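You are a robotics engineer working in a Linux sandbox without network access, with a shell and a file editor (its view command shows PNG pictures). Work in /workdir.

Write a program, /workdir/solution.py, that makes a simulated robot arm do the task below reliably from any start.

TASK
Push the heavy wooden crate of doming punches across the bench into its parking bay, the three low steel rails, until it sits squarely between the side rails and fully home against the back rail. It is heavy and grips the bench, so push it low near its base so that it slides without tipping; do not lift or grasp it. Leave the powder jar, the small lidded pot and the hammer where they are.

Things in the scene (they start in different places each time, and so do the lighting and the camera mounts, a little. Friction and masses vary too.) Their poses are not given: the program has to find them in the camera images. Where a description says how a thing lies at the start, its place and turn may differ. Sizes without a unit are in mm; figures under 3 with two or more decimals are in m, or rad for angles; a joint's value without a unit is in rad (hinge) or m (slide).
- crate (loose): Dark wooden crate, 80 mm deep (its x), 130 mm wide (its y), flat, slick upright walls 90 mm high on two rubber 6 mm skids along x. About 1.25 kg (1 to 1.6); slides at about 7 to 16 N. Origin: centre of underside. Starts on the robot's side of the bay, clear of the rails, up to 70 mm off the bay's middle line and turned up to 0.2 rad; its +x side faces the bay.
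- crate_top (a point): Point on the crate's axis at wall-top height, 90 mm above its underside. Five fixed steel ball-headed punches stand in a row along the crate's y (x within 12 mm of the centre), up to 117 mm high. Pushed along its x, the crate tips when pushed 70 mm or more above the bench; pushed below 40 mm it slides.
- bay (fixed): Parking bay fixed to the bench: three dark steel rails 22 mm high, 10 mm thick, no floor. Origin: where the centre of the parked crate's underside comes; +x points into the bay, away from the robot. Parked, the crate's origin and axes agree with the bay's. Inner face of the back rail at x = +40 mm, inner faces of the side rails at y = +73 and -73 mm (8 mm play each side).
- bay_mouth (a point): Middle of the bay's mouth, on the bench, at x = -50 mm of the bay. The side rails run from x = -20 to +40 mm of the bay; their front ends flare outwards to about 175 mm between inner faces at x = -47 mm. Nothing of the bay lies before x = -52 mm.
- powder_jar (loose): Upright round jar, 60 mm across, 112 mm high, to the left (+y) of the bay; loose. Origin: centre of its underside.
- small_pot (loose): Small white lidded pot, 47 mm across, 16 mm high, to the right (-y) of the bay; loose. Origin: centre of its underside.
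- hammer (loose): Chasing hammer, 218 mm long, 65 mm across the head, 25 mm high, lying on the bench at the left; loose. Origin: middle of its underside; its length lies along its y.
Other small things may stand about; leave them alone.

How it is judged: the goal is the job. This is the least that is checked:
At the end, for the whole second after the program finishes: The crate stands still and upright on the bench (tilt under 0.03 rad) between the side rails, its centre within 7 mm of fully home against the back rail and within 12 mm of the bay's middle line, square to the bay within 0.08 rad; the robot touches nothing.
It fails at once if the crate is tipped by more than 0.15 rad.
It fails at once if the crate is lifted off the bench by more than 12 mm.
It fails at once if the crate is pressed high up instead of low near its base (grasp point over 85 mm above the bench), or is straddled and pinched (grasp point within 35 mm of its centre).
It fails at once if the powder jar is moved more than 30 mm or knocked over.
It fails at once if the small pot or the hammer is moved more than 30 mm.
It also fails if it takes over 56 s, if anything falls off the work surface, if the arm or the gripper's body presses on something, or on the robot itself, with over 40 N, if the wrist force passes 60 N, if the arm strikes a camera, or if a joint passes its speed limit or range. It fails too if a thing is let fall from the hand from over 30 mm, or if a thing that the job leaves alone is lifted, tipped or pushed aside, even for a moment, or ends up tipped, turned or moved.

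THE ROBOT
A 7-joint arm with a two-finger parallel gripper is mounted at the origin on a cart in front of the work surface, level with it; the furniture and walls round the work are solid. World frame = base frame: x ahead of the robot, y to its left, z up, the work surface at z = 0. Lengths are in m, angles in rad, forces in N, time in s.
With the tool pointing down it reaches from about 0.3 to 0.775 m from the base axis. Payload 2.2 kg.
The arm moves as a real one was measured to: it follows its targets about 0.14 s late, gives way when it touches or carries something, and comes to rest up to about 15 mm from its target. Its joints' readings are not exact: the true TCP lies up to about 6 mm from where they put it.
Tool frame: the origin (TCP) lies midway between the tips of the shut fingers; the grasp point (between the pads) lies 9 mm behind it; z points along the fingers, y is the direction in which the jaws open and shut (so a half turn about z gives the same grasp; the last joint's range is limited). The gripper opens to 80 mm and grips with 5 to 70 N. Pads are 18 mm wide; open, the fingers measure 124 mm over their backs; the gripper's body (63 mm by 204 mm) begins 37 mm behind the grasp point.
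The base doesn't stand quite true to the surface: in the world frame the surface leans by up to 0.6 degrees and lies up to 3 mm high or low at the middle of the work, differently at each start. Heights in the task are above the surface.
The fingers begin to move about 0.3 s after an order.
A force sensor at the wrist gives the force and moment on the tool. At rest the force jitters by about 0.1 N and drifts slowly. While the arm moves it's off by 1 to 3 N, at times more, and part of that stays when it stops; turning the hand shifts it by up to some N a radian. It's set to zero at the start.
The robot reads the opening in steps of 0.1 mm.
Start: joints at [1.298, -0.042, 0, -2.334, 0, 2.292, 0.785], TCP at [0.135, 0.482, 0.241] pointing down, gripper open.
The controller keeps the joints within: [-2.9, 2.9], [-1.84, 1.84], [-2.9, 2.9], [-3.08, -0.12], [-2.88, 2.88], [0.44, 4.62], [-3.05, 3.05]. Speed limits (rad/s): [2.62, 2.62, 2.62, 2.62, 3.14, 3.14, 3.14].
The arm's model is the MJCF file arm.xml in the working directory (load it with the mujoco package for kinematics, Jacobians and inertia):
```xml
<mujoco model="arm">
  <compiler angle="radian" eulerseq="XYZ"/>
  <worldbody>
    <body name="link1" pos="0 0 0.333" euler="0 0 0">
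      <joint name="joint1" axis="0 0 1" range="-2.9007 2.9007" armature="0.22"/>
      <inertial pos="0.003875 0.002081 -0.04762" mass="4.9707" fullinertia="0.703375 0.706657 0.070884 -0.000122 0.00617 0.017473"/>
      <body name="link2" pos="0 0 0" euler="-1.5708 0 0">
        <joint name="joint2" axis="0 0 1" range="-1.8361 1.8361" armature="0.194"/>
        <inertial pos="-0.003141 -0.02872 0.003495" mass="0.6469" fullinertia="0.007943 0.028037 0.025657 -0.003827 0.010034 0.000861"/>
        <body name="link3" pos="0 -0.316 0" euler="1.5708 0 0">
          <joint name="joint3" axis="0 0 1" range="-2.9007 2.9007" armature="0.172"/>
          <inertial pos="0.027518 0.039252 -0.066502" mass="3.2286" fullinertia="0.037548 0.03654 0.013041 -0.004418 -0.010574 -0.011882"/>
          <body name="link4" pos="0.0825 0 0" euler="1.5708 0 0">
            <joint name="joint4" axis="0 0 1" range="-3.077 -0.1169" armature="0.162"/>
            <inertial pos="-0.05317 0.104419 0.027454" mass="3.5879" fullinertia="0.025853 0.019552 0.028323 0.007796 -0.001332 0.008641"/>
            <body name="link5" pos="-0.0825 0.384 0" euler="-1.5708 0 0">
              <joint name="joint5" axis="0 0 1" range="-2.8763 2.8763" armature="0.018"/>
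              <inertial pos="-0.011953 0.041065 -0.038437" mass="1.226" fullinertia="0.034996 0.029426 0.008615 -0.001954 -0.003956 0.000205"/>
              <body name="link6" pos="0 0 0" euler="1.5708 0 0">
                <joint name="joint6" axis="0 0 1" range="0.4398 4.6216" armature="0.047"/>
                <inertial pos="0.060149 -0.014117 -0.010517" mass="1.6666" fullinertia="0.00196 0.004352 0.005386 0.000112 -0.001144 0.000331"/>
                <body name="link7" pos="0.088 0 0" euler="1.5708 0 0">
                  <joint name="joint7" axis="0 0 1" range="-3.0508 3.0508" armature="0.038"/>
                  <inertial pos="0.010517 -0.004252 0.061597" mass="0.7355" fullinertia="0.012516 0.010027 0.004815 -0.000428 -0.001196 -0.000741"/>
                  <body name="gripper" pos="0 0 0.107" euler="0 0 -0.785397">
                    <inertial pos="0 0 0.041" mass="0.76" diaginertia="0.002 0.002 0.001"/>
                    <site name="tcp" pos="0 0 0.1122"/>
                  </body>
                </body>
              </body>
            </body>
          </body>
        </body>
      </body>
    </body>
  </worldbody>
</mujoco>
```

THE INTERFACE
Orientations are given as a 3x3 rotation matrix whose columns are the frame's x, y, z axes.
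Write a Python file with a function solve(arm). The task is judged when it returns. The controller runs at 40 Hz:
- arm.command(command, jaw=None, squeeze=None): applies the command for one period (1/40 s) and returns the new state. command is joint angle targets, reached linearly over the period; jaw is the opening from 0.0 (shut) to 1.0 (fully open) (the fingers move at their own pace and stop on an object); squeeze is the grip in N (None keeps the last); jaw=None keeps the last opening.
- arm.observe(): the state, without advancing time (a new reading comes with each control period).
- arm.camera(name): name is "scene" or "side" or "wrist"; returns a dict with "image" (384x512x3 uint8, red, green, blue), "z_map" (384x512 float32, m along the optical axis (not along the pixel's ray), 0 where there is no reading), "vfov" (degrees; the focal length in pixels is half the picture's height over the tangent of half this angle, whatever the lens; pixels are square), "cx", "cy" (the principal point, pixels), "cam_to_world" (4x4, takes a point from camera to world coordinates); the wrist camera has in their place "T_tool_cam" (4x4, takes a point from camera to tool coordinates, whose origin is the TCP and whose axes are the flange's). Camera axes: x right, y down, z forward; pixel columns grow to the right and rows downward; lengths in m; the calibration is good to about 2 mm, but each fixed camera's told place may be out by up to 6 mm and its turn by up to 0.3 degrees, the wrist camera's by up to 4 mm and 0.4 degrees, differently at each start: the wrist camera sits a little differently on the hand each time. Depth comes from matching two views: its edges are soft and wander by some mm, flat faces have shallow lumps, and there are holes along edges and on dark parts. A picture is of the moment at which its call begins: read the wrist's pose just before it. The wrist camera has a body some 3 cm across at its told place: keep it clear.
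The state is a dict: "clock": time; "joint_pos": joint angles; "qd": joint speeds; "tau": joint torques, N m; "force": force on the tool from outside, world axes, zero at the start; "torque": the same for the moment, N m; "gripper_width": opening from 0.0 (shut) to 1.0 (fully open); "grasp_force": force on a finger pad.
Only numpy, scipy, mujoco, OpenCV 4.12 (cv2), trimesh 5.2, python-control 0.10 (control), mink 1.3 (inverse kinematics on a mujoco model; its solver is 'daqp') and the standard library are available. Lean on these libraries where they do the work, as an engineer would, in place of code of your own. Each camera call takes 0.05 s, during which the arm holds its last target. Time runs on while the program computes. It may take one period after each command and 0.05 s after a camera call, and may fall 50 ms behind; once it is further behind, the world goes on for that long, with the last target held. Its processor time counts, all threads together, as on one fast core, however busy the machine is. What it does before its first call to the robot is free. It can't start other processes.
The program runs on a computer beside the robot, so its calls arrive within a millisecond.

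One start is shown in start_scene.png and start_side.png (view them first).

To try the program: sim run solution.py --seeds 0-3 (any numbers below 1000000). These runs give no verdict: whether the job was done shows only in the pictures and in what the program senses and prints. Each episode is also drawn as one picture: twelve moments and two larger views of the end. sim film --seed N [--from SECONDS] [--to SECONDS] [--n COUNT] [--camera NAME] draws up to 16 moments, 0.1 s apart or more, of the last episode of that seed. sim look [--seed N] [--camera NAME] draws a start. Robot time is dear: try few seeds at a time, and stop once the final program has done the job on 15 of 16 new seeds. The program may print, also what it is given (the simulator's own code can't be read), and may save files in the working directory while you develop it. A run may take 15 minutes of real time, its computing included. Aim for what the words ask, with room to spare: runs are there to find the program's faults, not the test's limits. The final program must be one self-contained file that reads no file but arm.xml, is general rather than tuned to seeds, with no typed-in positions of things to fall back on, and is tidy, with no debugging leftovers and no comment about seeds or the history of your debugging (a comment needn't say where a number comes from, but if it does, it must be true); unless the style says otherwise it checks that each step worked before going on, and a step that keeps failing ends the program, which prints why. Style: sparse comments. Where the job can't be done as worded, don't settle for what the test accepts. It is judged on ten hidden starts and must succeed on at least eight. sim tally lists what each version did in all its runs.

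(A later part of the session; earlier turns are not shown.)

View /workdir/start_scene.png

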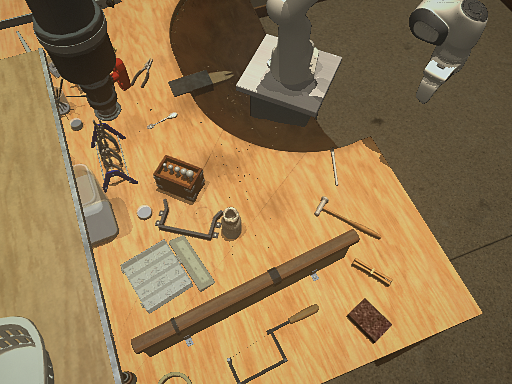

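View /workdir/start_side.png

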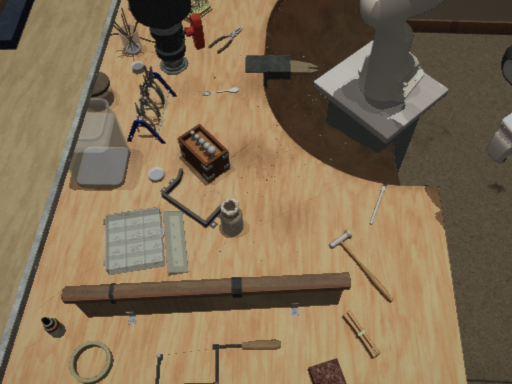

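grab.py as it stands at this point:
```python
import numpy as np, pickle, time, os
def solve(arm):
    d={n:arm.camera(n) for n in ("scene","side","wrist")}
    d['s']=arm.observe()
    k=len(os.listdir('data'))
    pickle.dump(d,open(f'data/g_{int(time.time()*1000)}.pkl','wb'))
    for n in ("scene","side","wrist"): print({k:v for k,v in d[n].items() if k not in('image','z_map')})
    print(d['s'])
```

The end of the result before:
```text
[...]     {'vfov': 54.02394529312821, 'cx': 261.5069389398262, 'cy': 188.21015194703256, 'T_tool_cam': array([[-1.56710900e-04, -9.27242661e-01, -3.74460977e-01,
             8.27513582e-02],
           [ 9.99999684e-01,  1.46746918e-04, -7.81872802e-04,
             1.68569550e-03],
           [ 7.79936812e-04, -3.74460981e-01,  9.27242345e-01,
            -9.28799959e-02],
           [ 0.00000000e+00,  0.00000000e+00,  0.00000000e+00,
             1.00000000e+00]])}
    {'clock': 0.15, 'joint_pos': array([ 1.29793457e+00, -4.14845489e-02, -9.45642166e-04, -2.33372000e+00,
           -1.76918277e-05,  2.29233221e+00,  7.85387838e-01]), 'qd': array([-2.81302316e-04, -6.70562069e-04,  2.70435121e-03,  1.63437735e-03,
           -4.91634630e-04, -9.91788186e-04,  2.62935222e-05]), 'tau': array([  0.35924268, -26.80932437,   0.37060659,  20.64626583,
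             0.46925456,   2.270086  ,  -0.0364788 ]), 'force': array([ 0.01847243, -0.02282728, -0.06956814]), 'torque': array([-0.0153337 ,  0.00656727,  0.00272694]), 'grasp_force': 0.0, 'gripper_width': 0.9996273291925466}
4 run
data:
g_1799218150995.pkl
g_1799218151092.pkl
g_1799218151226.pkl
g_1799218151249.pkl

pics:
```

```bash
cd /workdir; cat > viz.py <<'E'
import numpy as np,pickle,glob,matplotlib; matplotlib.use('Agg'); import matplotlib.pyplot as plt
def cloud(c,T=None):
    z=c['z_map'];f=192/np.tan(np.radians(c['vfov'])/2);v,u=np.mgrid[:384,:512]
    P=np.stack([(u-c['cx'])*z/f,(v-c['cy'])*z/f,z],-1)
    T=c['cam_to_world'] if T is None else T
    return P@T[:3,:3].T+T[:3,3], z>0
if __name__=='__main__':
  fs=sorted(glob.glob('data/g_*'))
  fig,ax=plt.subplots(4,4,figsize=(20,20))
  for i,f in enumerate(fs):
    d=pickle.load(open(f,'rb'))
    for j,n in enumerate(('scene','side')):
        P,ok=cloud(d[n]);ok&=(P[...,0]>0.2)&(P[...,0]<.85)&(abs(P[...,1])<.33)
        p=P[ok];o=np.argsort(p[:,2])
        ax[i,2*j].scatter(p[o,0],p[o,1],c=d[n]['image'][ok][o]/255,s=4)
        ax[i,2*j+1].scatter(p[o,0],p[o,1],c=p[o,2],s=4,vmin=-.01,vmax=.12,cmap='turbo')
  for a in ax.flat:a.set_aspect('equal')
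  plt.tight_layout();plt.savefig('v.png',dpi=90)
E
python viz.py
```

View /workdir/v.png

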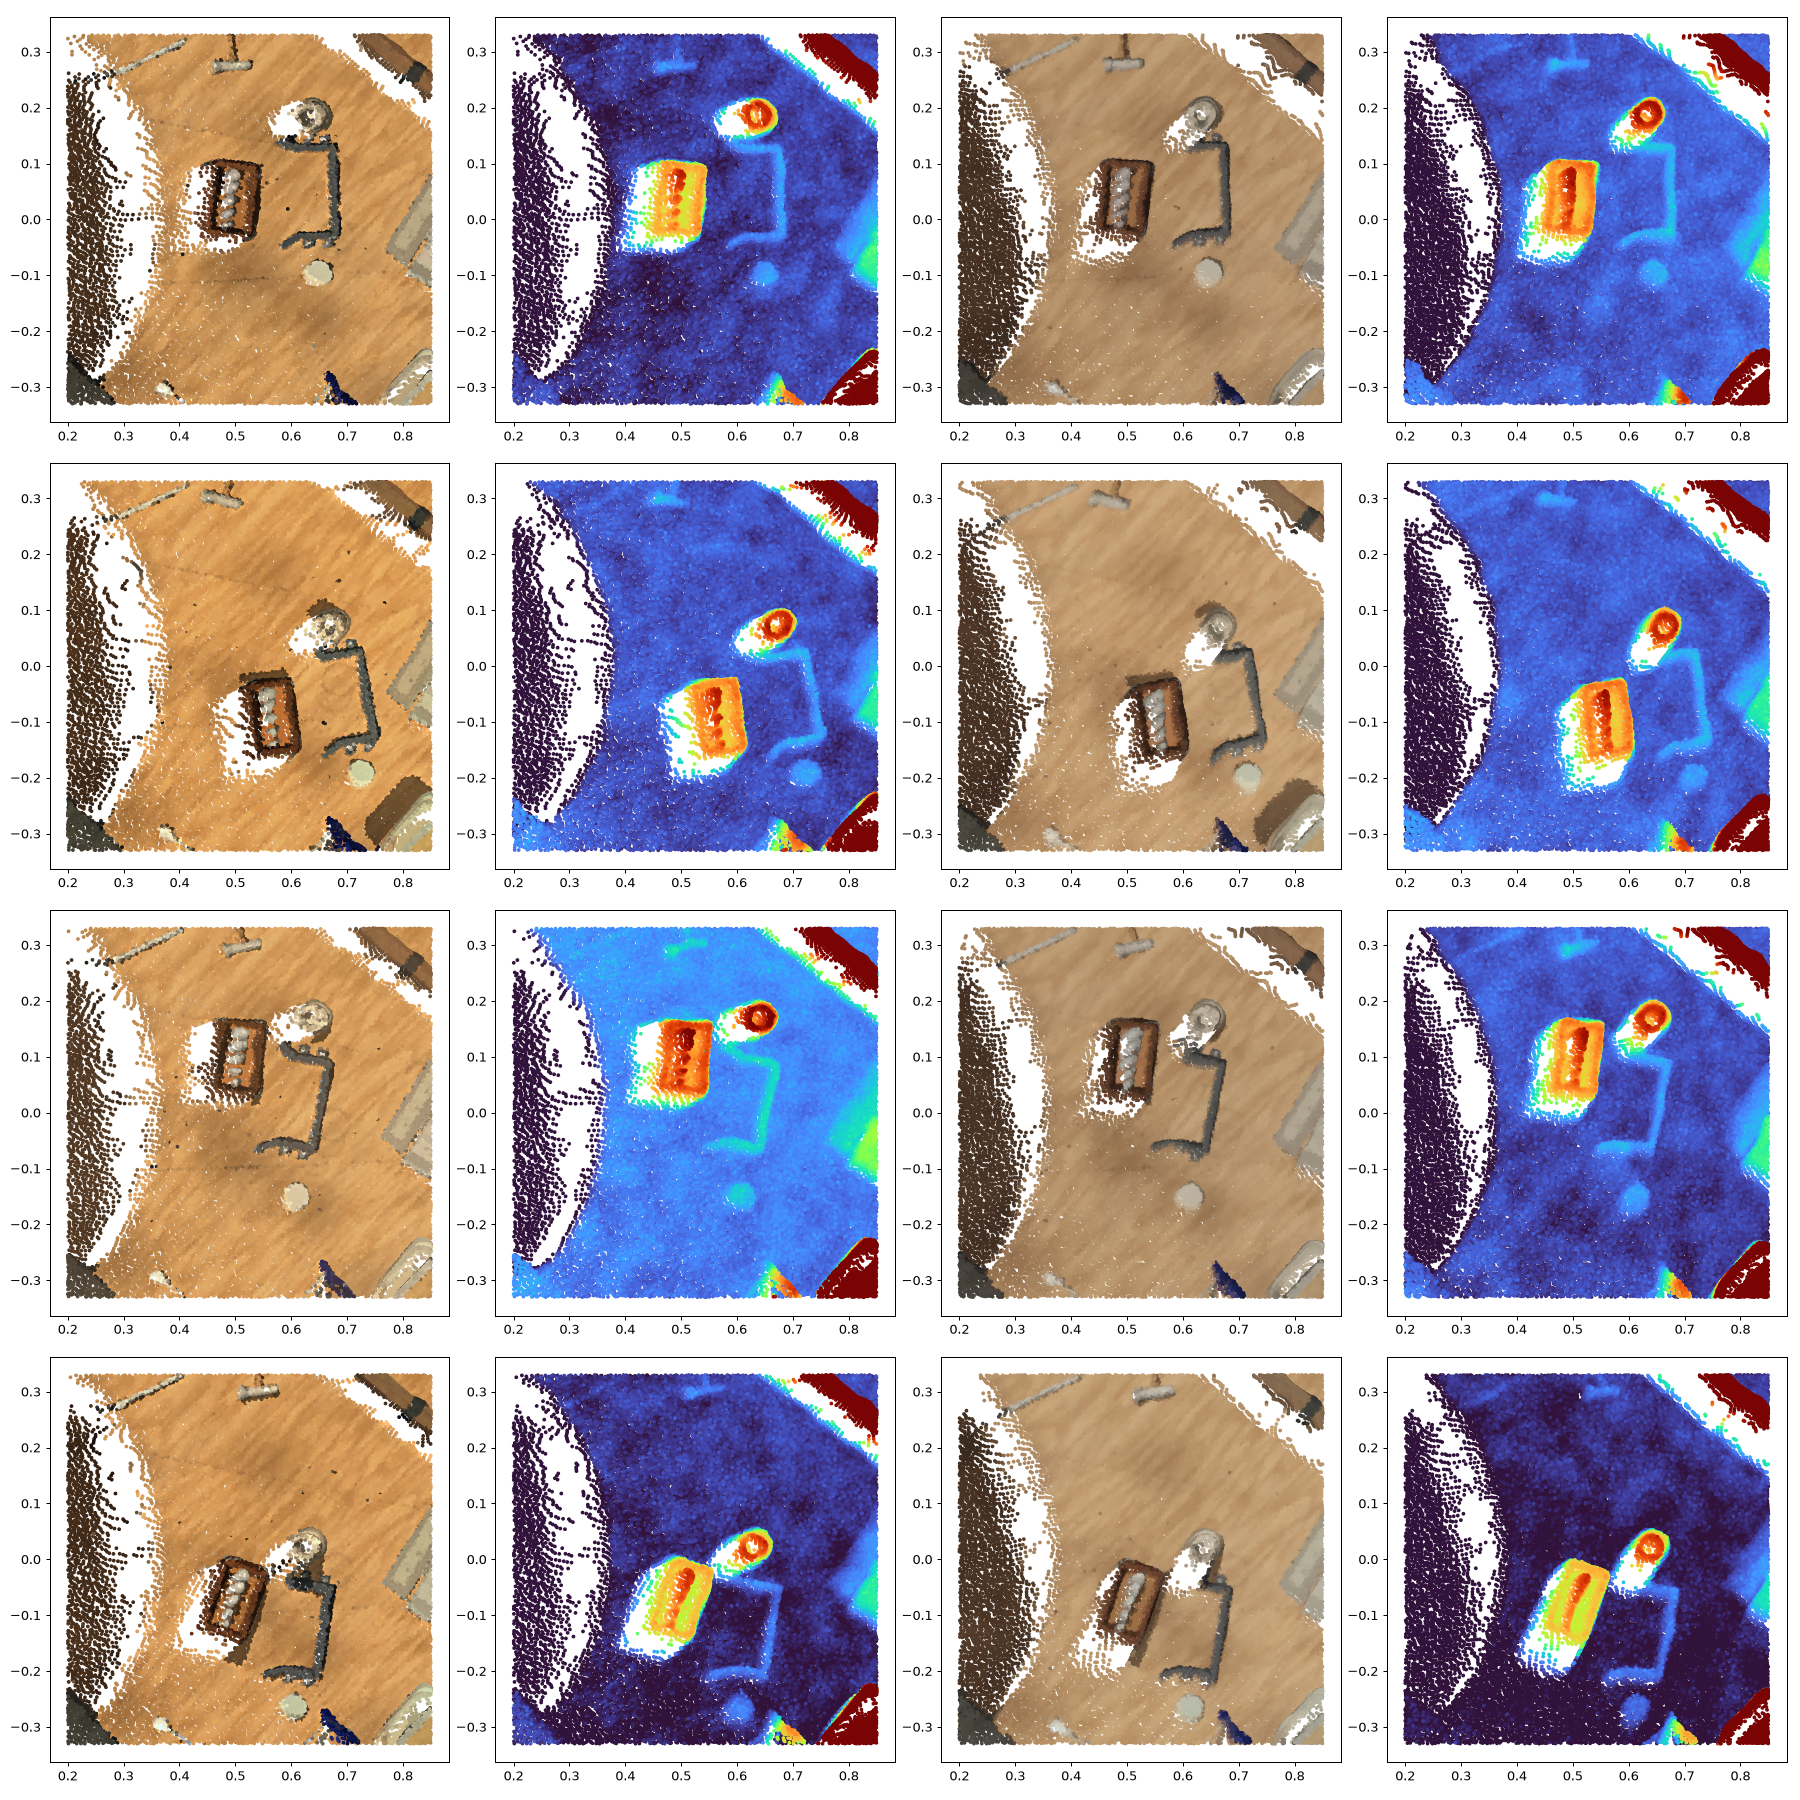

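```bash
cd /workdir; cat > viz2.py <<'E'
from viz import *
fs=sorted(glob.glob('data/g_*'))
fig,ax=plt.subplots(2,2,figsize=(18,18))
for a,f in zip(ax.flat[:3],fs):
    d=pickle.load(open(f,'rb'));ps=[]
    for n in ('scene','side'):
        P,ok=cloud(d[n]);ok&=(P[...,0]>-.2)&(P[...,0]<1.1)&(abs(P[...,1])<.8);ps.append(P[ok])
    p=np.vstack(ps);o=np.argsort(p[:,2])
    s=a.scatter(p[o,0],p[o,1],c=p[o,2],s=2,vmin=-.03,vmax=.45,cmap='turbo');a.set_aspect('equal');a.grid()
plt.colorbar(s);ax[1,1].imshow(d['wrist']['image'])
z=d['wrist']['z_map'];print(z[z>0].min())
plt.tight_layout();plt.savefig('v.png',dpi=90)
E
python viz2.py
```

View /workdir/v.png

```text
0.08593935
```

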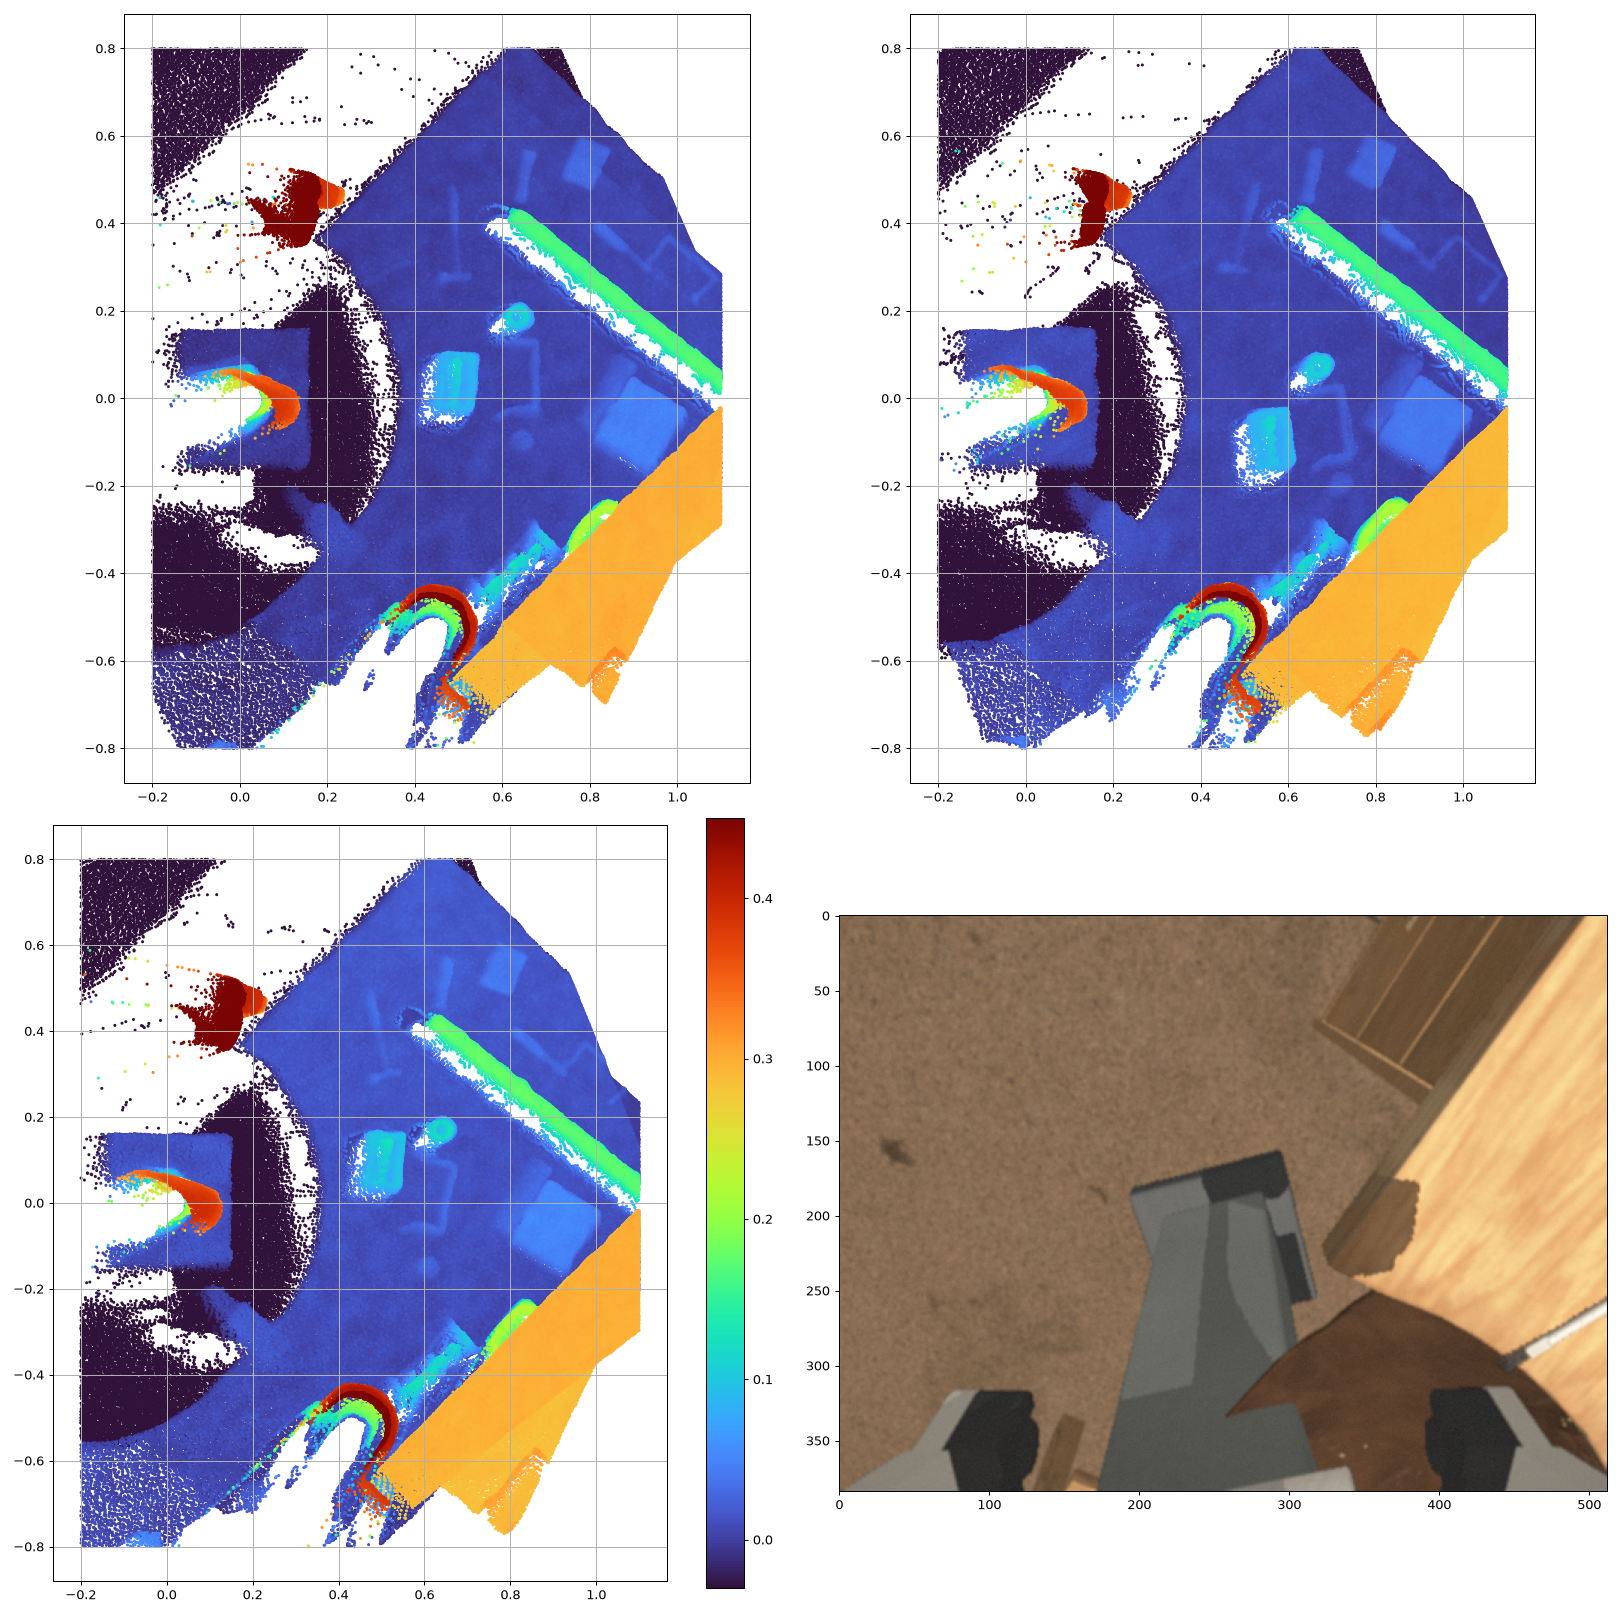

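```bash
cd /workdir; cat > viz3.py <<'E'
from viz import *
fs=sorted(glob.glob('data/g_*'))
fig,ax=plt.subplots(2,3,figsize=(20,13));ax=ax.flat
ps=[];cs=[]
for f in fs[:2]:
    d=pickle.load(open(f,'rb'))
    for n in ('scene','side'):
        P,ok=cloud(d[n]);ok&=(P[...,0]>.25)&(P[...,0]<.72)&(P[...,1]<-.22)&(P[...,1]>-.7)&(P[...,2]>.02);ps.append(P[ok]);cs.append(d[n]['image'][ok]/255)
p=np.vstack(ps);c=np.vstack(cs)
ax[0].scatter(p[:,1],p[:,2],c=p[:,0],s=2,cmap='turbo');ax[1].scatter(p[:,0],p[:,2],c=p[:,1],s=2,cmap='turbo')
ax[2].imshow(d['wrist']['z_map'],vmin=.08,vmax=.15)
for f,col in zip(fs,'rgbk'):
  d=pickle.load(open(f,'rb'))
  P,ok=cloud(d['wrist'],d['wrist']['T_tool_cam']);ok&=d['wrist']['z_map']<.16;p=P[ok]
  ax[3].scatter(p[:,1],p[:,2],c=col,s=.3);ax[4].scatter(p[:,0],p[:,2],c=col,s=.3);ax[5].scatter(p[:,1],p[:,0],c=col,s=.3)
for a in ax: pass
for i in (0,1,3,4,5): fig.axes[i].set_aspect('equal');fig.axes[i].grid()
plt.tight_layout();plt.savefig('v.png',dpi=80)
E
python viz3.py
```

View /workdir/v.png

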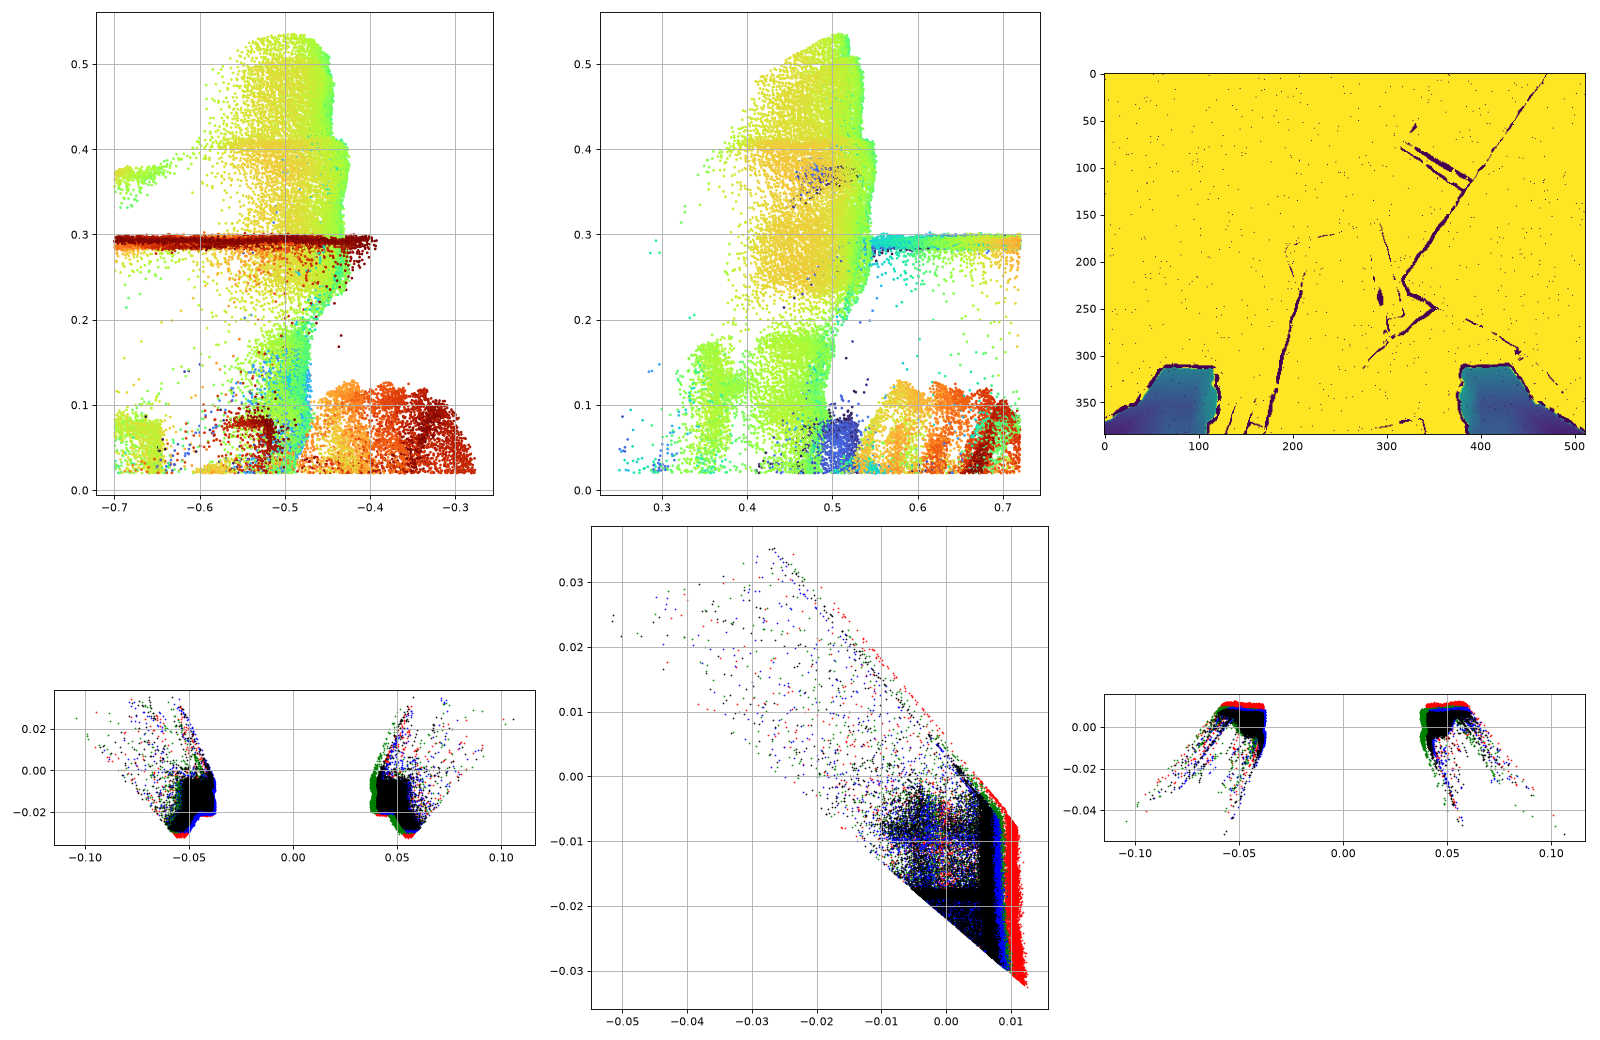

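```bash
cd /workdir; cat > kin.py <<'E'
import numpy as np, mujoco, mink, time
from scipy.spatial.transform import Rotation as Rot
m=mujoco.MjModel.from_xml_path('arm.xml');cfg=mink.Configuration(m)
def hand(h,t): return (Rot.from_euler('z',h)*Rot.from_euler('y',-t)*Rot.from_euler('x',np.pi)).as_matrix()
ft=mink.FrameTask('tcp','site',1.,.3);pt=mink.PostureTask(m,np.array([0,0,1,0,0,0,0])*.02+.0005)
q0=np.array([1.298, -0.042, 0, -2.334, 0, 2.292, 0.785]);lim=[mink.ConfigurationLimit(m)]
def ik(q,p,R,n=3):
    cfg.update(q);ft.set_target(mink.SE3.from_rotation_and_translation(mink.SO3.from_matrix(R),p))
    for _ in range(n):
        t=cfg.q.copy();t[2]=0;pt.set_target(t)
        cfg.integrate_inplace(mink.solve_ik(cfg,[ft,pt],1.,'daqp',damping=1e-4,limits=lim),1.)
    return cfg.q.copy()
if __name__=='__main__':
  np.set_printoptions(precision=3,suppress=True)
  for p,h in [((.38,0,.025),0),((.40,.1,.025),-.4),((.40,-.15,.025),.4),((.68,-.1,.025),.2),((.45,.25,.025),-1.57-.2),((.45,-.1,.025),-1.57+.3),((.45,-.27,.025),1.57),((.5,-.27,.025),1.57-.3),((.45,.05,.025),1.57+.3)]:
    q=np.array([0,0,0,-2.3,0,2.3,.785]);t0=time.time()
    for s in np.linspace(0,1,40): q=ik(q,np.array([.48,0,.24])*(1-s)+s*np.array(p),hand(h*s,s*np.radians(42)))
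    d=cfg.data
    print(p,h,q,'err',d.site_xpos[0]-p,'l5',d.body('link5').xpos,'l7',d.body('link7').xpos,(time.time()-t0)/40)
E
python kin.py; sim run grab.py --seeds 4-19 | grep -c ran
```

```text
(0.38, 0, 0.025) 0 [-0.     0.756  0.    -2.878 -0.     4.367  0.785] err [-0. -0.  0.] l5 [0.168 0.    0.129] l7 [ 0.233 -0.     0.188] 0.00035073161125183107
(0.4, 0.1, 0.025) -0.4 [-1.111  1.072  1.166 -2.742 -2.415  1.783  3.051] err [ 0.    -0.    -0.002] l5 [0.277 0.078 0.224] l7 [0.265 0.157 0.186] 0.000299602746963501
(0.4, -0.15, 0.025) 0.4 [-0.471  0.353 -0.    -2.569  2.039  2.531 -2.061] err [0. 0. 0.] l5 [ 0.313 -0.159  0.244] l7 [ 0.265 -0.207  0.188] 0.00029998421669006345
(0.68, -0.1, 0.025) 0.2 [-0.098  0.791 -0.    -1.747  2.061  2.916 -1.511] err [0. 0. 0.] l5 [ 0.566 -0.056  0.227] l7 [ 0.536 -0.129  0.188] 0.00030083656311035155
(0.45, 0.25, 0.025) -1.77 [ 1.429  0.987 -0.829 -1.847  0.236  1.982  3.051] err [ 0. -0. -0.] l5 [0.405 0.365 0.226] l7 [0.48  0.393 0.188] 0.00029876232147216795
(0.45, -0.1, 0.025) -1.27 [ 1.05   0.843 -1.04  -2.533 -0.77   3.099  3.051] err [ 0.001  0.    -0.001] l5 [ 0.356 -0.019  0.225] l7 [0.408 0.04  0.187] 0.0002819418907165527
(0.45, -0.27, 0.025) 1.57 [-0.717  0.708 -0.    -1.863  0.58   1.97  -1.898] err [ 0.  0. -0.] l5 [ 0.411 -0.358  0.241] l7 [ 0.45  -0.417  0.188] 0.00027677416801452637
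(0.5, -0.27, 0.025) 1.27 [-0.681  0.721 -0.    -1.854  0.796  2.087 -1.746] err [ 0.  0. -0.] l5 [ 0.424 -0.344  0.236] l7 [ 0.457 -0.41   0.188] 0.00027271509170532224
(0.45, 0.05, 0.025) 1.87 [-0.1    0.508  0.    -2.26   0.877  2.211 -1.924] err [ 0. -0.  0.] l5 [ 0.441 -0.044  0.241] l7 [ 0.493 -0.09   0.188] 0.0003117799758911133
16
```

```bash
cd /workdir; cat > viz4.py <<'E'
from viz import *
fs=sorted(glob.glob('data/g_*'))
fig,ax=plt.subplots(4,5,figsize=(20,20))
for a,f in zip(ax.flat,fs):
    d=pickle.load(open(f,'rb'))
    P,ok=cloud(d['scene']);ok&=(P[...,0]>0.35)&(P[...,0]<.82)&(abs(P[...,1])<.33)
    p=P[ok];o=np.argsort(p[:,2])
    a.scatter(p[o,0],p[o,1],c=d['scene']['image'][ok][o]/255,s=4);a.set_aspect('equal');a.grid();a.set_title(fs.index(f))
plt.tight_layout();plt.savefig('v.png',dpi=90)
E
python viz4.py
```

View /workdir/v.png

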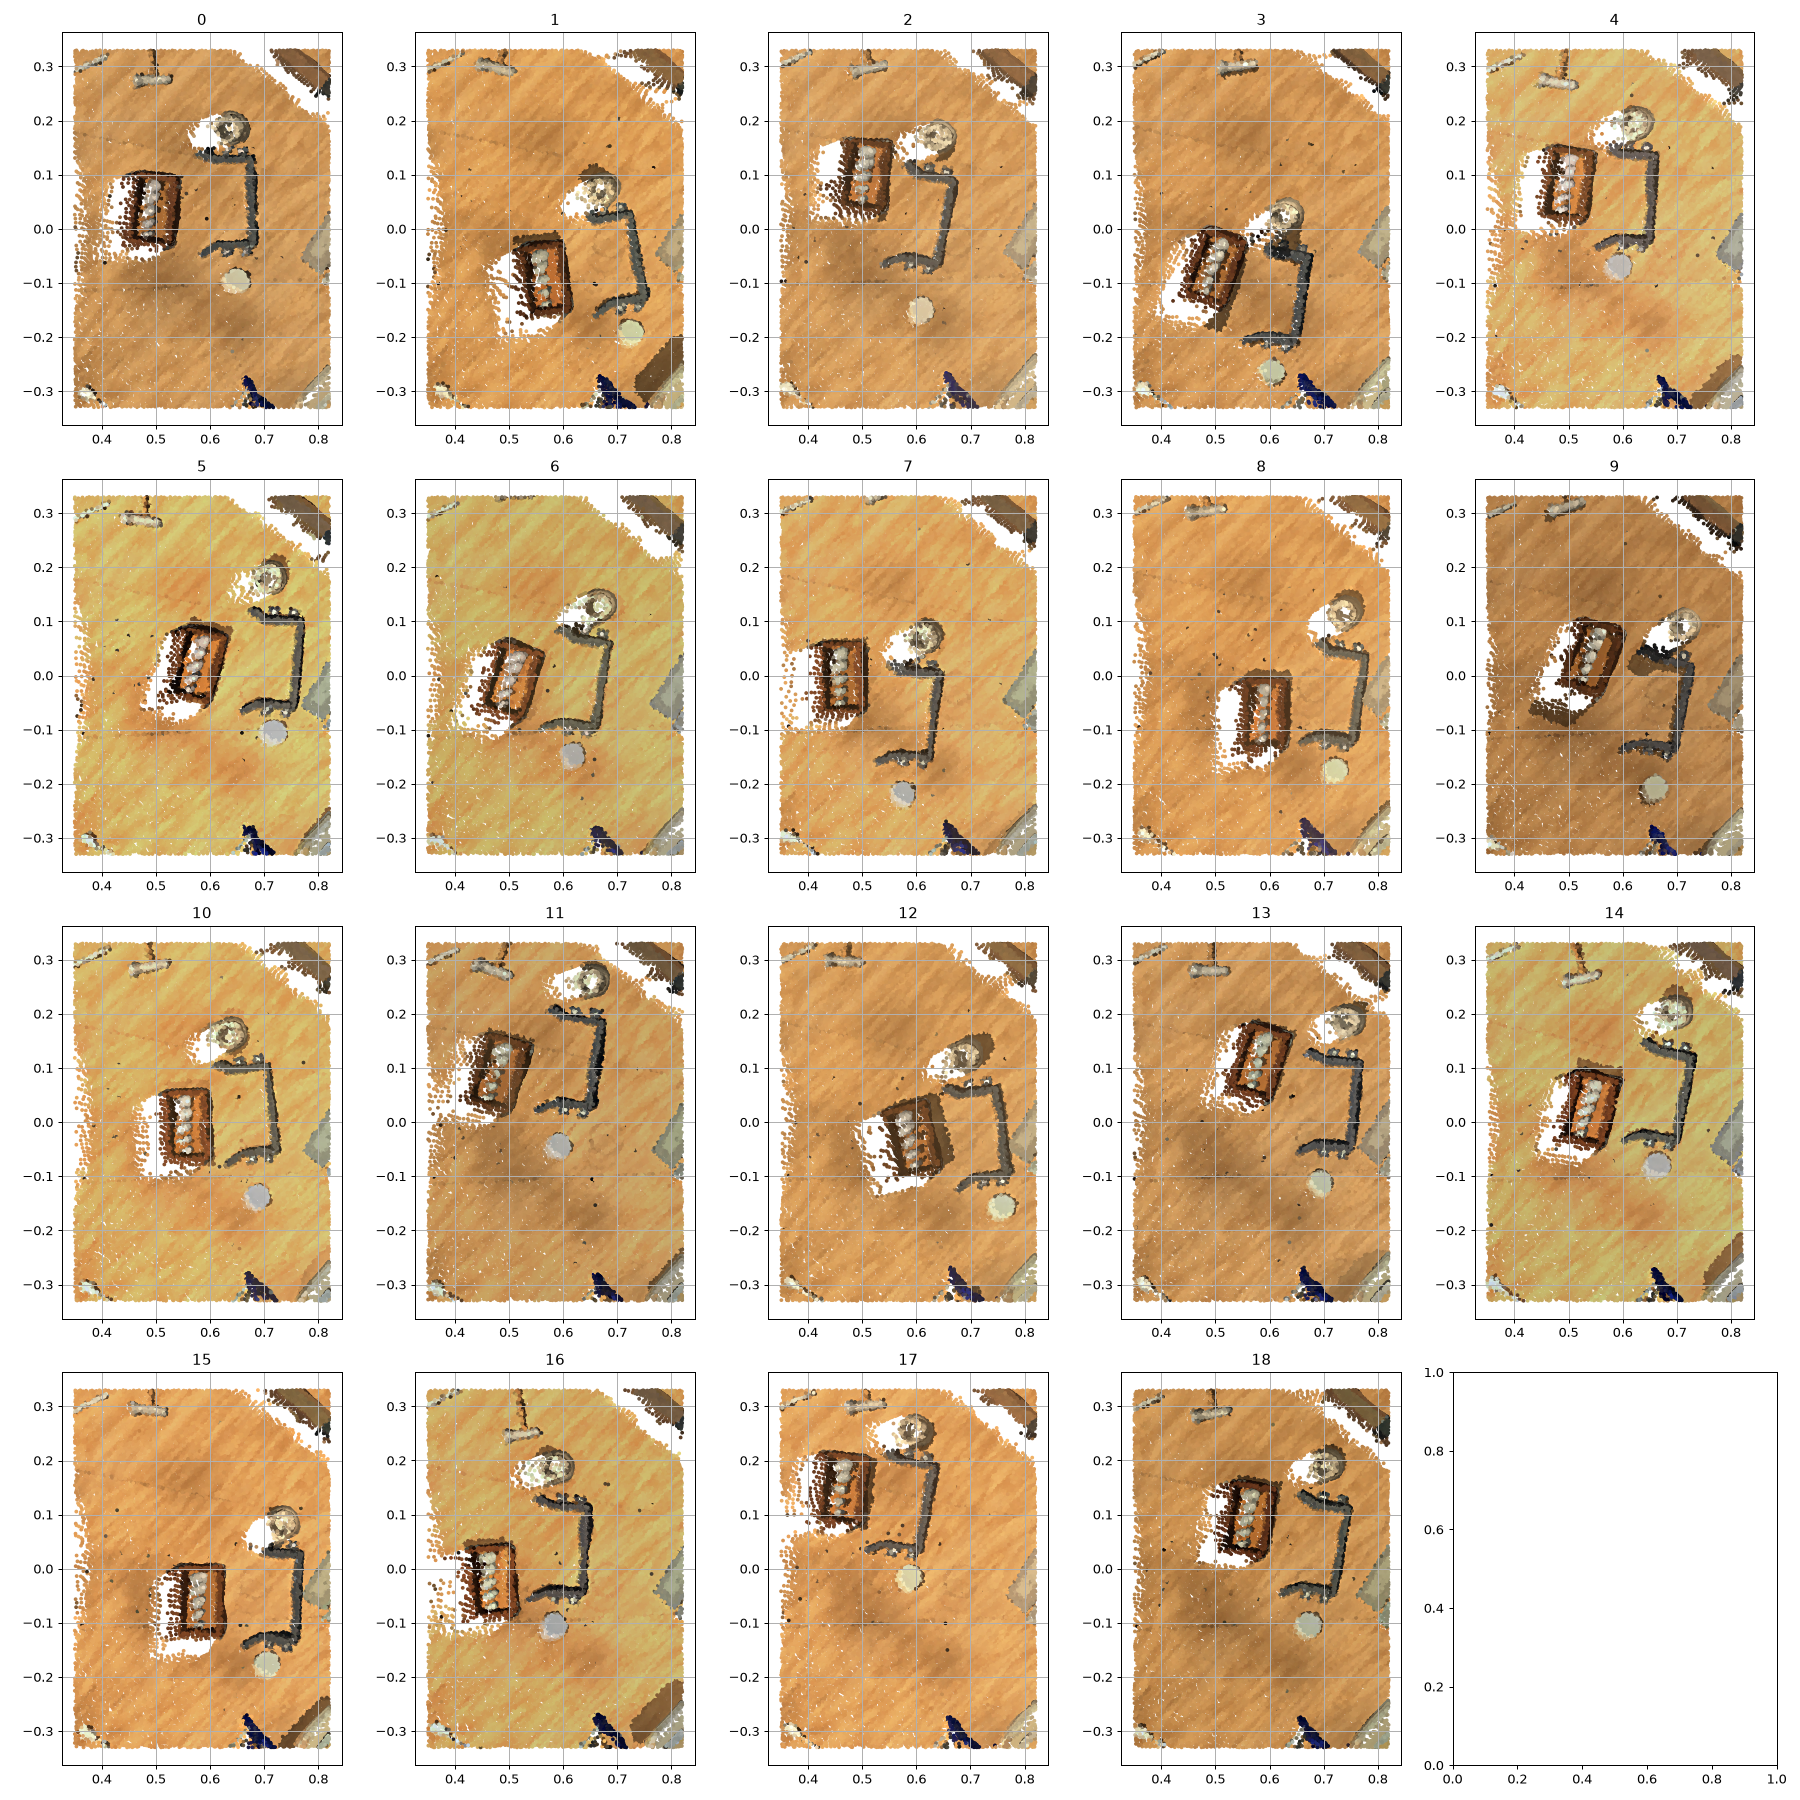

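```bash
cd /workdir; cat > base.py <<'E'
from collections import deque

import cv2
import mink
import mujoco
import numpy as np
from scipy.optimize import least_squares
from scipy.spatial.transform import Rotation, Slerp

cv2.setNumThreads(1)
DT = 1 / 40
LAG = 6
TILT = np.radians(42)

def hand_rotation(heading, tilt):
    return Rotation.from_euler("ZYX", [heading, -tilt, np.pi]).as_matrix()

def rot2(a):
    return np.array([[np.cos(a), -np.sin(a)], [np.sin(a), np.cos(a)]])

def smooth(n):
    s = np.arange(1, n + 1) / n
    return s**3 * (10 - 15 * s + 6 * s * s)

class Kinematics:
    def __init__(self):
        self.model = mujoco.MjModel.from_xml_path("arm.xml")
        self.model.jnt_range += [0.1, -0.1]
        self.config = mink.Configuration(self.model)
        self.tcp = mink.FrameTask("tcp", "site", 1.0, 0.3)
        self.posture = mink.PostureTask(self.model, 1e-3)
        self.limits = [mink.ConfigurationLimit(self.model)]

    def pose(self, q):
        self.config.update(q)
        return self.config.get_transform_frame_to_world("tcp", "site").as_matrix()

    def follow(self, q, p, R, steps=2):
        self.config.update(q)
        self.tcp.set_target(mink.SE3.from_rotation_and_translation(mink.SO3.from_matrix(R), p))
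        for _ in range(steps):
            v = mink.solve_ik(self.config, [self.tcp], 1.0, "daqp", damping=1e-4, limits=self.limits)
            self.config.integrate_inplace(v, 1.0)
        return self.config.q.copy()

    def solve(self, p, R):
        rest = np.array([0, 0.3, 0, -2.2, 0, 2.8, 0.785])
        weight = np.array([0.3, 0.3, 1.0, 0.3, 1.0, 0.3, 0.3]) * 0.02
        def residual(q):
            T = self.pose(q)
            turn = Rotation.from_matrix(T[:3, :3] @ R.T).as_rotvec()
            return np.r_[T[:3, 3] - p, 0.3 * turn, weight * (q - rest)]
        q = least_squares(residual, rest, bounds=self.model.jnt_range.T + [[0.1], [-0.1]], ftol=1e-4).x
        return self.follow(q, p, R, 4)

def cloud(shot, T, step=1):
    z = shot["z_map"][::step, ::step]
    f = shot["z_map"].shape[0] / 2 / np.tan(np.radians(shot["vfov"]) / 2)
    v, u = np.nonzero(z)
    d = z[v, u]
    local = np.c_[(u * step - shot["cx"]) * d / f, (v * step - shot["cy"]) * d / f, d]
    return local @ T[:3, :3].T + T[:3, 3]

def bench_plane(pts):
    pts = pts[np.abs(pts[:, 2]) < 0.03][::7]
    A = np.c_[pts[:, :2], np.ones(len(pts))]
    plane = np.array([0, 0, np.median(pts[:, 2])])
    for band in (0.01, 0.006, 0.004, 0.003):
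        near = np.abs(pts[:, 2] - A @ plane) < band
        plane = np.linalg.lstsq(A[near], pts[near, 2], rcond=None)[0]
    return plane

def rough_crate(shots):
    cell, lo, n = 0.005, np.array([0.2, -0.5]), (130, 200)
    high, low = np.zeros(n, np.float32), np.zeros(n, np.float32)
    for s in shots:
        p = cloud(s, s["cam_to_world"])
        ij = np.floor((p[:, :2] - lo) / cell).astype(int)
        ok = np.all((ij >= 0) & (ij < n), axis=1)
        p, ij = p[ok], ij[ok]
        pl = bench_plane(p)
        h = p[:, 2] - p[:, :2] @ pl[:2] - pl[2]
        high[tuple(ij[(h > .07) & (h < .125)].T)] = 1
        low[tuple(ij[(h > .135)].T)] = 1
    high[low > 0] = 0
    g = np.stack(np.mgrid[-22:23, -22:23], -1) * cell
    best = (-1,)
    for a in np.arange(-.6, .61, .1):
        d = (np.abs(g @ rot2(a)) - [.04, .065]).max(-1)
        k = (d < 0) / (d < 0).sum() - ((d > .005) & (d < .025)) / ((d > .005) & (d < .025)).sum()
        sc = cv2.filter2D(high, -1, k.astype(np.float32))
        ij = np.unravel_index(sc.argmax(), n)
        best = max(best, (sc[ij], *(lo + (np.array(ij) + .5) * cell), a))
    return best
E
cat > t1.py <<'E'
from base import *
import pickle,glob,time
np.set_printoptions(precision=2,suppress=True,linewidth=150)
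for f in sorted(glob.glob('data/g_*')):
    d=pickle.load(open(f,'rb'));t=time.process_time();print(np.array(rough_crate([d['scene'],d['side']])),time.process_time()-t)
K=Kinematics()
for p,h in [((.39,0),0),((.39,.13),-.2),((.39,.13),.2),((.39,-.13),.2),((.55,-.1),.2),((.55,.15),-.2),((.45,.28),-1.57-.2),((.6,.28),-1.57-.2),((.45,-.0),-1.57-.2),((.45,-.28),1.57+.2),((.5,-.28),1.57-.2),((.45,.05),1.57+.3)]:
    t=time.process_time();R=hand_rotation(h,TILT);q=K.solve(np.r_[p,.06],R);t=time.process_time()-t
    ql=K.follow(q,np.r_[p,.02],R,5);l5=K.config.data.body('link5').xpos.copy();l7=K.config.data.body('link7').xpos.copy()
    qe=ql
    for s in np.linspace(0,.16 if abs(h)<1 else .1,30): qe=K.follow(qe,np.r_[p+s*np.array([np.cos(h),np.sin(h)]),.02],R)
    print(p,round(h,2),ql,qe,l5,l7,round(t,3))
E
python t1.py
```

```text
[ 0.94  0.49  0.04 -0.  ] 0.25606656400000016
[ 0.87  0.56 -0.09  0.1 ] 0.22221495299999994
[ 0.96  0.51  0.1  -0.1 ] 0.239560848
[ 0.88  0.5  -0.07 -0.3 ] 0.25347246199999995
[ 0.92  0.5   0.09 -0.1 ] 0.22417344500000036
[ 0.93  0.57  0.02 -0.3 ] 0.2234966850000002
[ 0.95  0.51 -0.01 -0.3 ] 0.23735650900000005
[ 0.91  0.47 -0.   -0.  ] 0.22486131200000026
[ 0.91  0.59 -0.07 -0.  ] 0.2375811579999998
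[ 0.84  0.55  0.04 -0.3 ] 0.23875328799999984
[ 0.88  0.55 -0.01 -0.  ] 0.22388358200000003
[ 0.91  0.48  0.09 -0.3 ] 0.2202589770000003
[ 0.92  0.59 -0.04  0.3 ] 0.23839173900000032
[ 0.92  0.58  0.11 -0.3 ] 0.23843131599999978
[ 0.92  0.54  0.03 -0.3 ] 0.22428788599999994
[ 0.89  0.58 -0.06 -0.  ] 0.24090918699999975
[ 0.88  0.47 -0.03  0.1 ] 0.23550378900000002
[ 0.92  0.47  0.15 -0.1 ] 0.25193220400000005
[ 0.89  0.57  0.09 -0.2 ] 0.22513696199999966
(0.39, 0) 0 [-0.01  0.77  0.01 -2.85  0.    4.35  0.78] [-0.01  0.74  0.01 -2.45  0.01  3.92  0.78] [0.18 0.   0.12] [0.24 0.   0.18] 0.073
(0.39, 0.13) -0.2 [ 0.86  0.72 -0.16 -2.75  0.63  4.03  1.2 ] [ 0.67  0.78 -0.3  -2.4   0.42  3.78  1.08] [0.18 0.14 0.13] [0.25 0.16 0.18] 0.047
(0.39, 0.13) 0.2 [ 0.39  0.74  0.02 -2.8   0.16  4.27  0.86] [ 0.36  0.75 -0.03 -2.39  0.12  3.87  0.81] [0.18 0.08 0.12] [0.25 0.1  0.18] 0.047
(0.39, -0.13) 0.2 [-0.86  0.72  0.16 -2.75 -0.63  4.03  0.37] [-0.67  0.78  0.3  -2.4  -0.42  3.78  0.49] [ 0.18 -0.14  0.13] [ 0.25 -0.16  0.18] 0.054
(0.55, -0.1) 0.2 [-0.65  0.77  0.27 -2.39 -0.45  3.78  0.53] [-0.49  0.95  0.33 -1.89 -0.34  3.47  0.56] [ 0.34 -0.12  0.13] [ 0.41 -0.13  0.18] 0.007
(0.55, 0.15) -0.2 [ 0.91  0.82 -0.42 -2.35  0.49  3.67  1.18] [ 0.66  1.   -0.44 -1.86  0.34  3.41  1.15] [0.34 0.16 0.13] [0.41 0.18 0.18] 0.009
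(0.45, 0.28) -1.77 [ 1.61  1.26 -1.06 -1.73  0.57  1.82  2.88] [ 1.68  1.21 -1.08 -2.05  0.61  2.02  2.75] [0.4  0.41 0.21] [0.48 0.42 0.18] 0.008
(0.6, 0.28) -1.77 [ 1.11  1.45 -1.03 -1.02  0.5   1.6   2.91] [ 1.26  1.36 -1.06 -1.5   0.52  1.87  2.74] [0.55 0.4  0.21] [0.63 0.42 0.18] 0.009
(0.45, -0.0) -1.77 [ 1.22  0.86 -0.9  -2.32  0.06  2.48  2.87] [ 1.1   0.87 -0.95 -2.45  0.03  2.69  2.76] [0.4  0.13 0.21] [0.48 0.14 0.18] 0.009
(0.45, -0.28) 1.77 [-0.9   0.79  0.22 -1.75  0.29  1.92 -1.87] [-0.87  0.64  0.29 -2.07  0.38  2.11 -1.86] [ 0.43 -0.38  0.23] [ 0.48 -0.42  0.18] 0.014
(0.5, -0.28) 1.37 [-1.01  0.81  0.35 -1.8   0.44  2.13 -1.62] [-0.94  0.74  0.44 -1.98  0.53  2.3  -1.58] [ 0.42 -0.36  0.23] [ 0.47 -0.42  0.18] 0.012
(0.45, 0.05) 1.87 [-0.49  0.56  0.38 -2.28  0.66  2.35 -1.8 ] [-0.41  0.54  0.52 -2.39  0.82  2.5  -1.78] [ 0.43 -0.05  0.23] [ 0.49 -0.09  0.18] 0.015
```

```bash
cd /workdir; cat > servo.py <<'E'

class Robot:
    def __init__(self, arm, kin):
        self.arm, self.kin = arm, kin
        self.state = arm.observe()
        self.q = np.array(self.state["joint_pos"])
        self.history = deque([self.q] * LAG, maxlen=LAG)
        self.trim = np.zeros(7)
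        self.log = []

    def tcp(self):
        return self.kin.pose(self.state["joint_pos"])

    def step(self, q, gain=2.5):
        error = self.history[0] - self.state["joint_pos"]
        self.trim = np.clip(self.trim + gain * DT * error, -0.08, 0.08)
        self.q = q
        self.history.append(q)
        self.state = self.arm.command(q + self.trim, jaw=1.0)
        self.log.append(np.r_[self.state['clock'], q, self.state['joint_pos'], self.trim, self.state['force'], self.state['torque']])

    def hold(self, seconds):
        for _ in range(round(seconds / DT)):
            self.step(self.q)

    def move_joints(self, goal):
        start = self.q
        n = int(max(0.8, np.abs(goal - start).max() * 1.875 / 1.6) / DT)
        for s in smooth(n):
            self.step(start + s * (goal - start), gain=0.5)

    def move_line(self, p, R, seconds):
        T = self.kin.pose(self.q)
        turn = Slerp([0, 1], Rotation.from_matrix([T[:3, :3], R]))
        for s in smooth(round(seconds / DT)):
            self.step(self.kin.follow(self.q, T[:3, 3] + s * (p - T[:3, 3]), turn(min(s, 1)).as_matrix()))
E
cat base.py servo.py > probe.py; cat >> probe.py <<'E'

import pickle
def solve(arm):
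    kin=Kinematics(); r=Robot(arm,kin)
    shots=[arm.camera(n) for n in ('scene','side')]
    sc,x,y,a=rough_crate(shots); out=dict(fixed=shots,views=[])
    for h,t,hz in ((0,22,.36),(-1.57,22,.36)) if y>0 else ((0,22,.36),(1.57,22,.36)):
        R=hand_rotation(h,np.radians(t))
        p=np.array([x+.06,y,hz])-R@[.083,0,-.093]
        r.move_joints(kin.solve(p,R)); r.hold(.6)
        T=r.tcp(); s=arm.camera('wrist'); s['T']=T@s['T_tool_cam']; s['tcp']=T; out['views'].append(s)
        print(T[:3,3]-p, r.state['clock'], r.state['force'])
    out['log']=np.array(r.log)
    pickle.dump(out,open(f'data/p_{x:.3f}_{y:.3f}.pkl','wb'));print(x,y)
E
sim run probe.py --seeds 0-7
```

```text
seed 0: ran (6.05 s)
  peaks (forces smoothed over 0.04 s; joint_speed as a share of its limit): {'wrist_N': 3.05, 'joint_speed': 0.63}
  printed:
    [-0.00083224  0.003999    0.00022296] 2.05 [ 1.45216542 -1.18607012  0.25664472]
    [-0.00010591 -0.00033583  0.00035285] 4.7 [-0.5670474  -3.07459991  0.64920279]
    0.5075000000000001 0.09750000000000003
seed 1: ran (6.42 s)
  peaks (forces smoothed over 0.04 s; joint_speed as a share of its limit): {'wrist_N': 2.6, 'joint_speed': 0.63}
  printed:
    [0.00087353 0.00323216 0.00029003] 2.4 [-1.57265461  0.25737318 -0.29010472]
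    [ 0.0010304   0.00053926 -0.00039445] 5.075 [ 0.28137502  0.13007225 -0.30549568]
    0.5625 -0.09249999999999997
seed 2: ran (6.42 s)
  peaks (forces smoothed over 0.04 s; joint_speed as a share of its limit): {'wrist_N': 2.85, 'joint_speed': 0.64}
  printed:
    [ 0.00020519  0.00295012 -0.00039394] 2.3 [-0.52709151 -0.23472305  0.07541633]
    [-7.94894347e-05  5.45726926e-04  3.71215804e-04] 5.075 [ 0.13412023  0.04787974 -0.17292562]
    0.5025 -0.07250000000000001
seed 3: ran (6.4 s)
  peaks (forces smoothed over 0.04 s; joint_speed as a share of its limit): {'wrist_N': 2.84, 'joint_speed': 0.62}
  printed:
    [-0.00046306  0.0030373  -0.00049032] 2.175 [-0.22785322 -0.60666383 -0.51903331]
    [-2.23276909e-04 -5.01620800e-05  2.23122558e-04] 5.05 [-0.38239609 -0.69926815 -0.49705148]
    0.4925 0.03749999999999998
seed 4: ran (6.52 s)
  peaks (forces smoothed over 0.04 s; joint_speed as a share of its limit): {'wrist_N': 2.83, 'joint_speed': 0.63}
  printed:
    [-0.00029294  0.00271324 -0.00013655] 2.225 [-0.00205496  1.19048922 -0.10388959]
    [-0.00017323  0.00045897  0.00028883] 5.175 [ 0.38895347  0.23800349 -0.38363601]
    0.5075000000000001 -0.007500000000000007
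seed 5: ran (6.32 s)
  peaks (forces smoothed over 0.04 s; joint_speed as a share of its limit): {'wrist_N': 3.09, 'joint_speed': 0.63}
  printed:
    [-0.00034903  0.00496679  0.00015313] 2.15 [ 0.18264886 -0.33985541  0.0081414 ]
    [ 9.93600212e-04  1.31518666e-05 -7.18283795e-04] 4.975 [ 0.41001192 -0.56269705 -0.17474704]
    0.5775 0.022499999999999964
seed 6: ran (6.12 s)
  peaks (forces smoothed over 0.04 s; joint_speed as a share of its limit): {'wrist_N': 2.99, 'joint_speed': 0.63}
  printed:
    [-1.25719892e-03  3.58675398e-03  1.64565955e-05] 2.075 [ 0.33585365 -0.89967209  0.29177354]
    [-0.00012754 -0.0002728   0.00030588] 4.775 [-0.83165079 -1.97049971  0.58582148]
    0.4975 0.08750000000000002
seed 7: ran (6.55 s)
  peaks (forces smoothed over 0.04 s; joint_speed as a share of its limit): {'wrist_N': 2.9, 'joint_speed': 0.64}
  printed:
    [-0.00015858  0.00206015 -0.00075309] 2.2 [-0.44568827 -0.65097028 -0.26192741]
    [-0.00020386  0.00041498  0.0002784 ] 5.2 [-0.37994693 -0.08323478  0.40132017]
    0.4675 -0.0025000000000000022
seed 0 drawn, picture: /workdir/pics/film_28_0.png
seed 1 drawn, picture: /workdir/pics/film_28_1.png
seed 2 drawn, picture: /workdir/pics/film_28_2.png
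seed 3 drawn, picture: /workdir/pics/film_28_3.png
seed 4 drawn, picture: /workdir/pics/film_28_4.png
seed 5 drawn, picture: /workdir/pics/film_28_5.png
seed 6 drawn, picture: /workdir/pics/film_28_6.png
seed 7 drawn, picture: /workdir/pics/film_28_7.png
8 run
```

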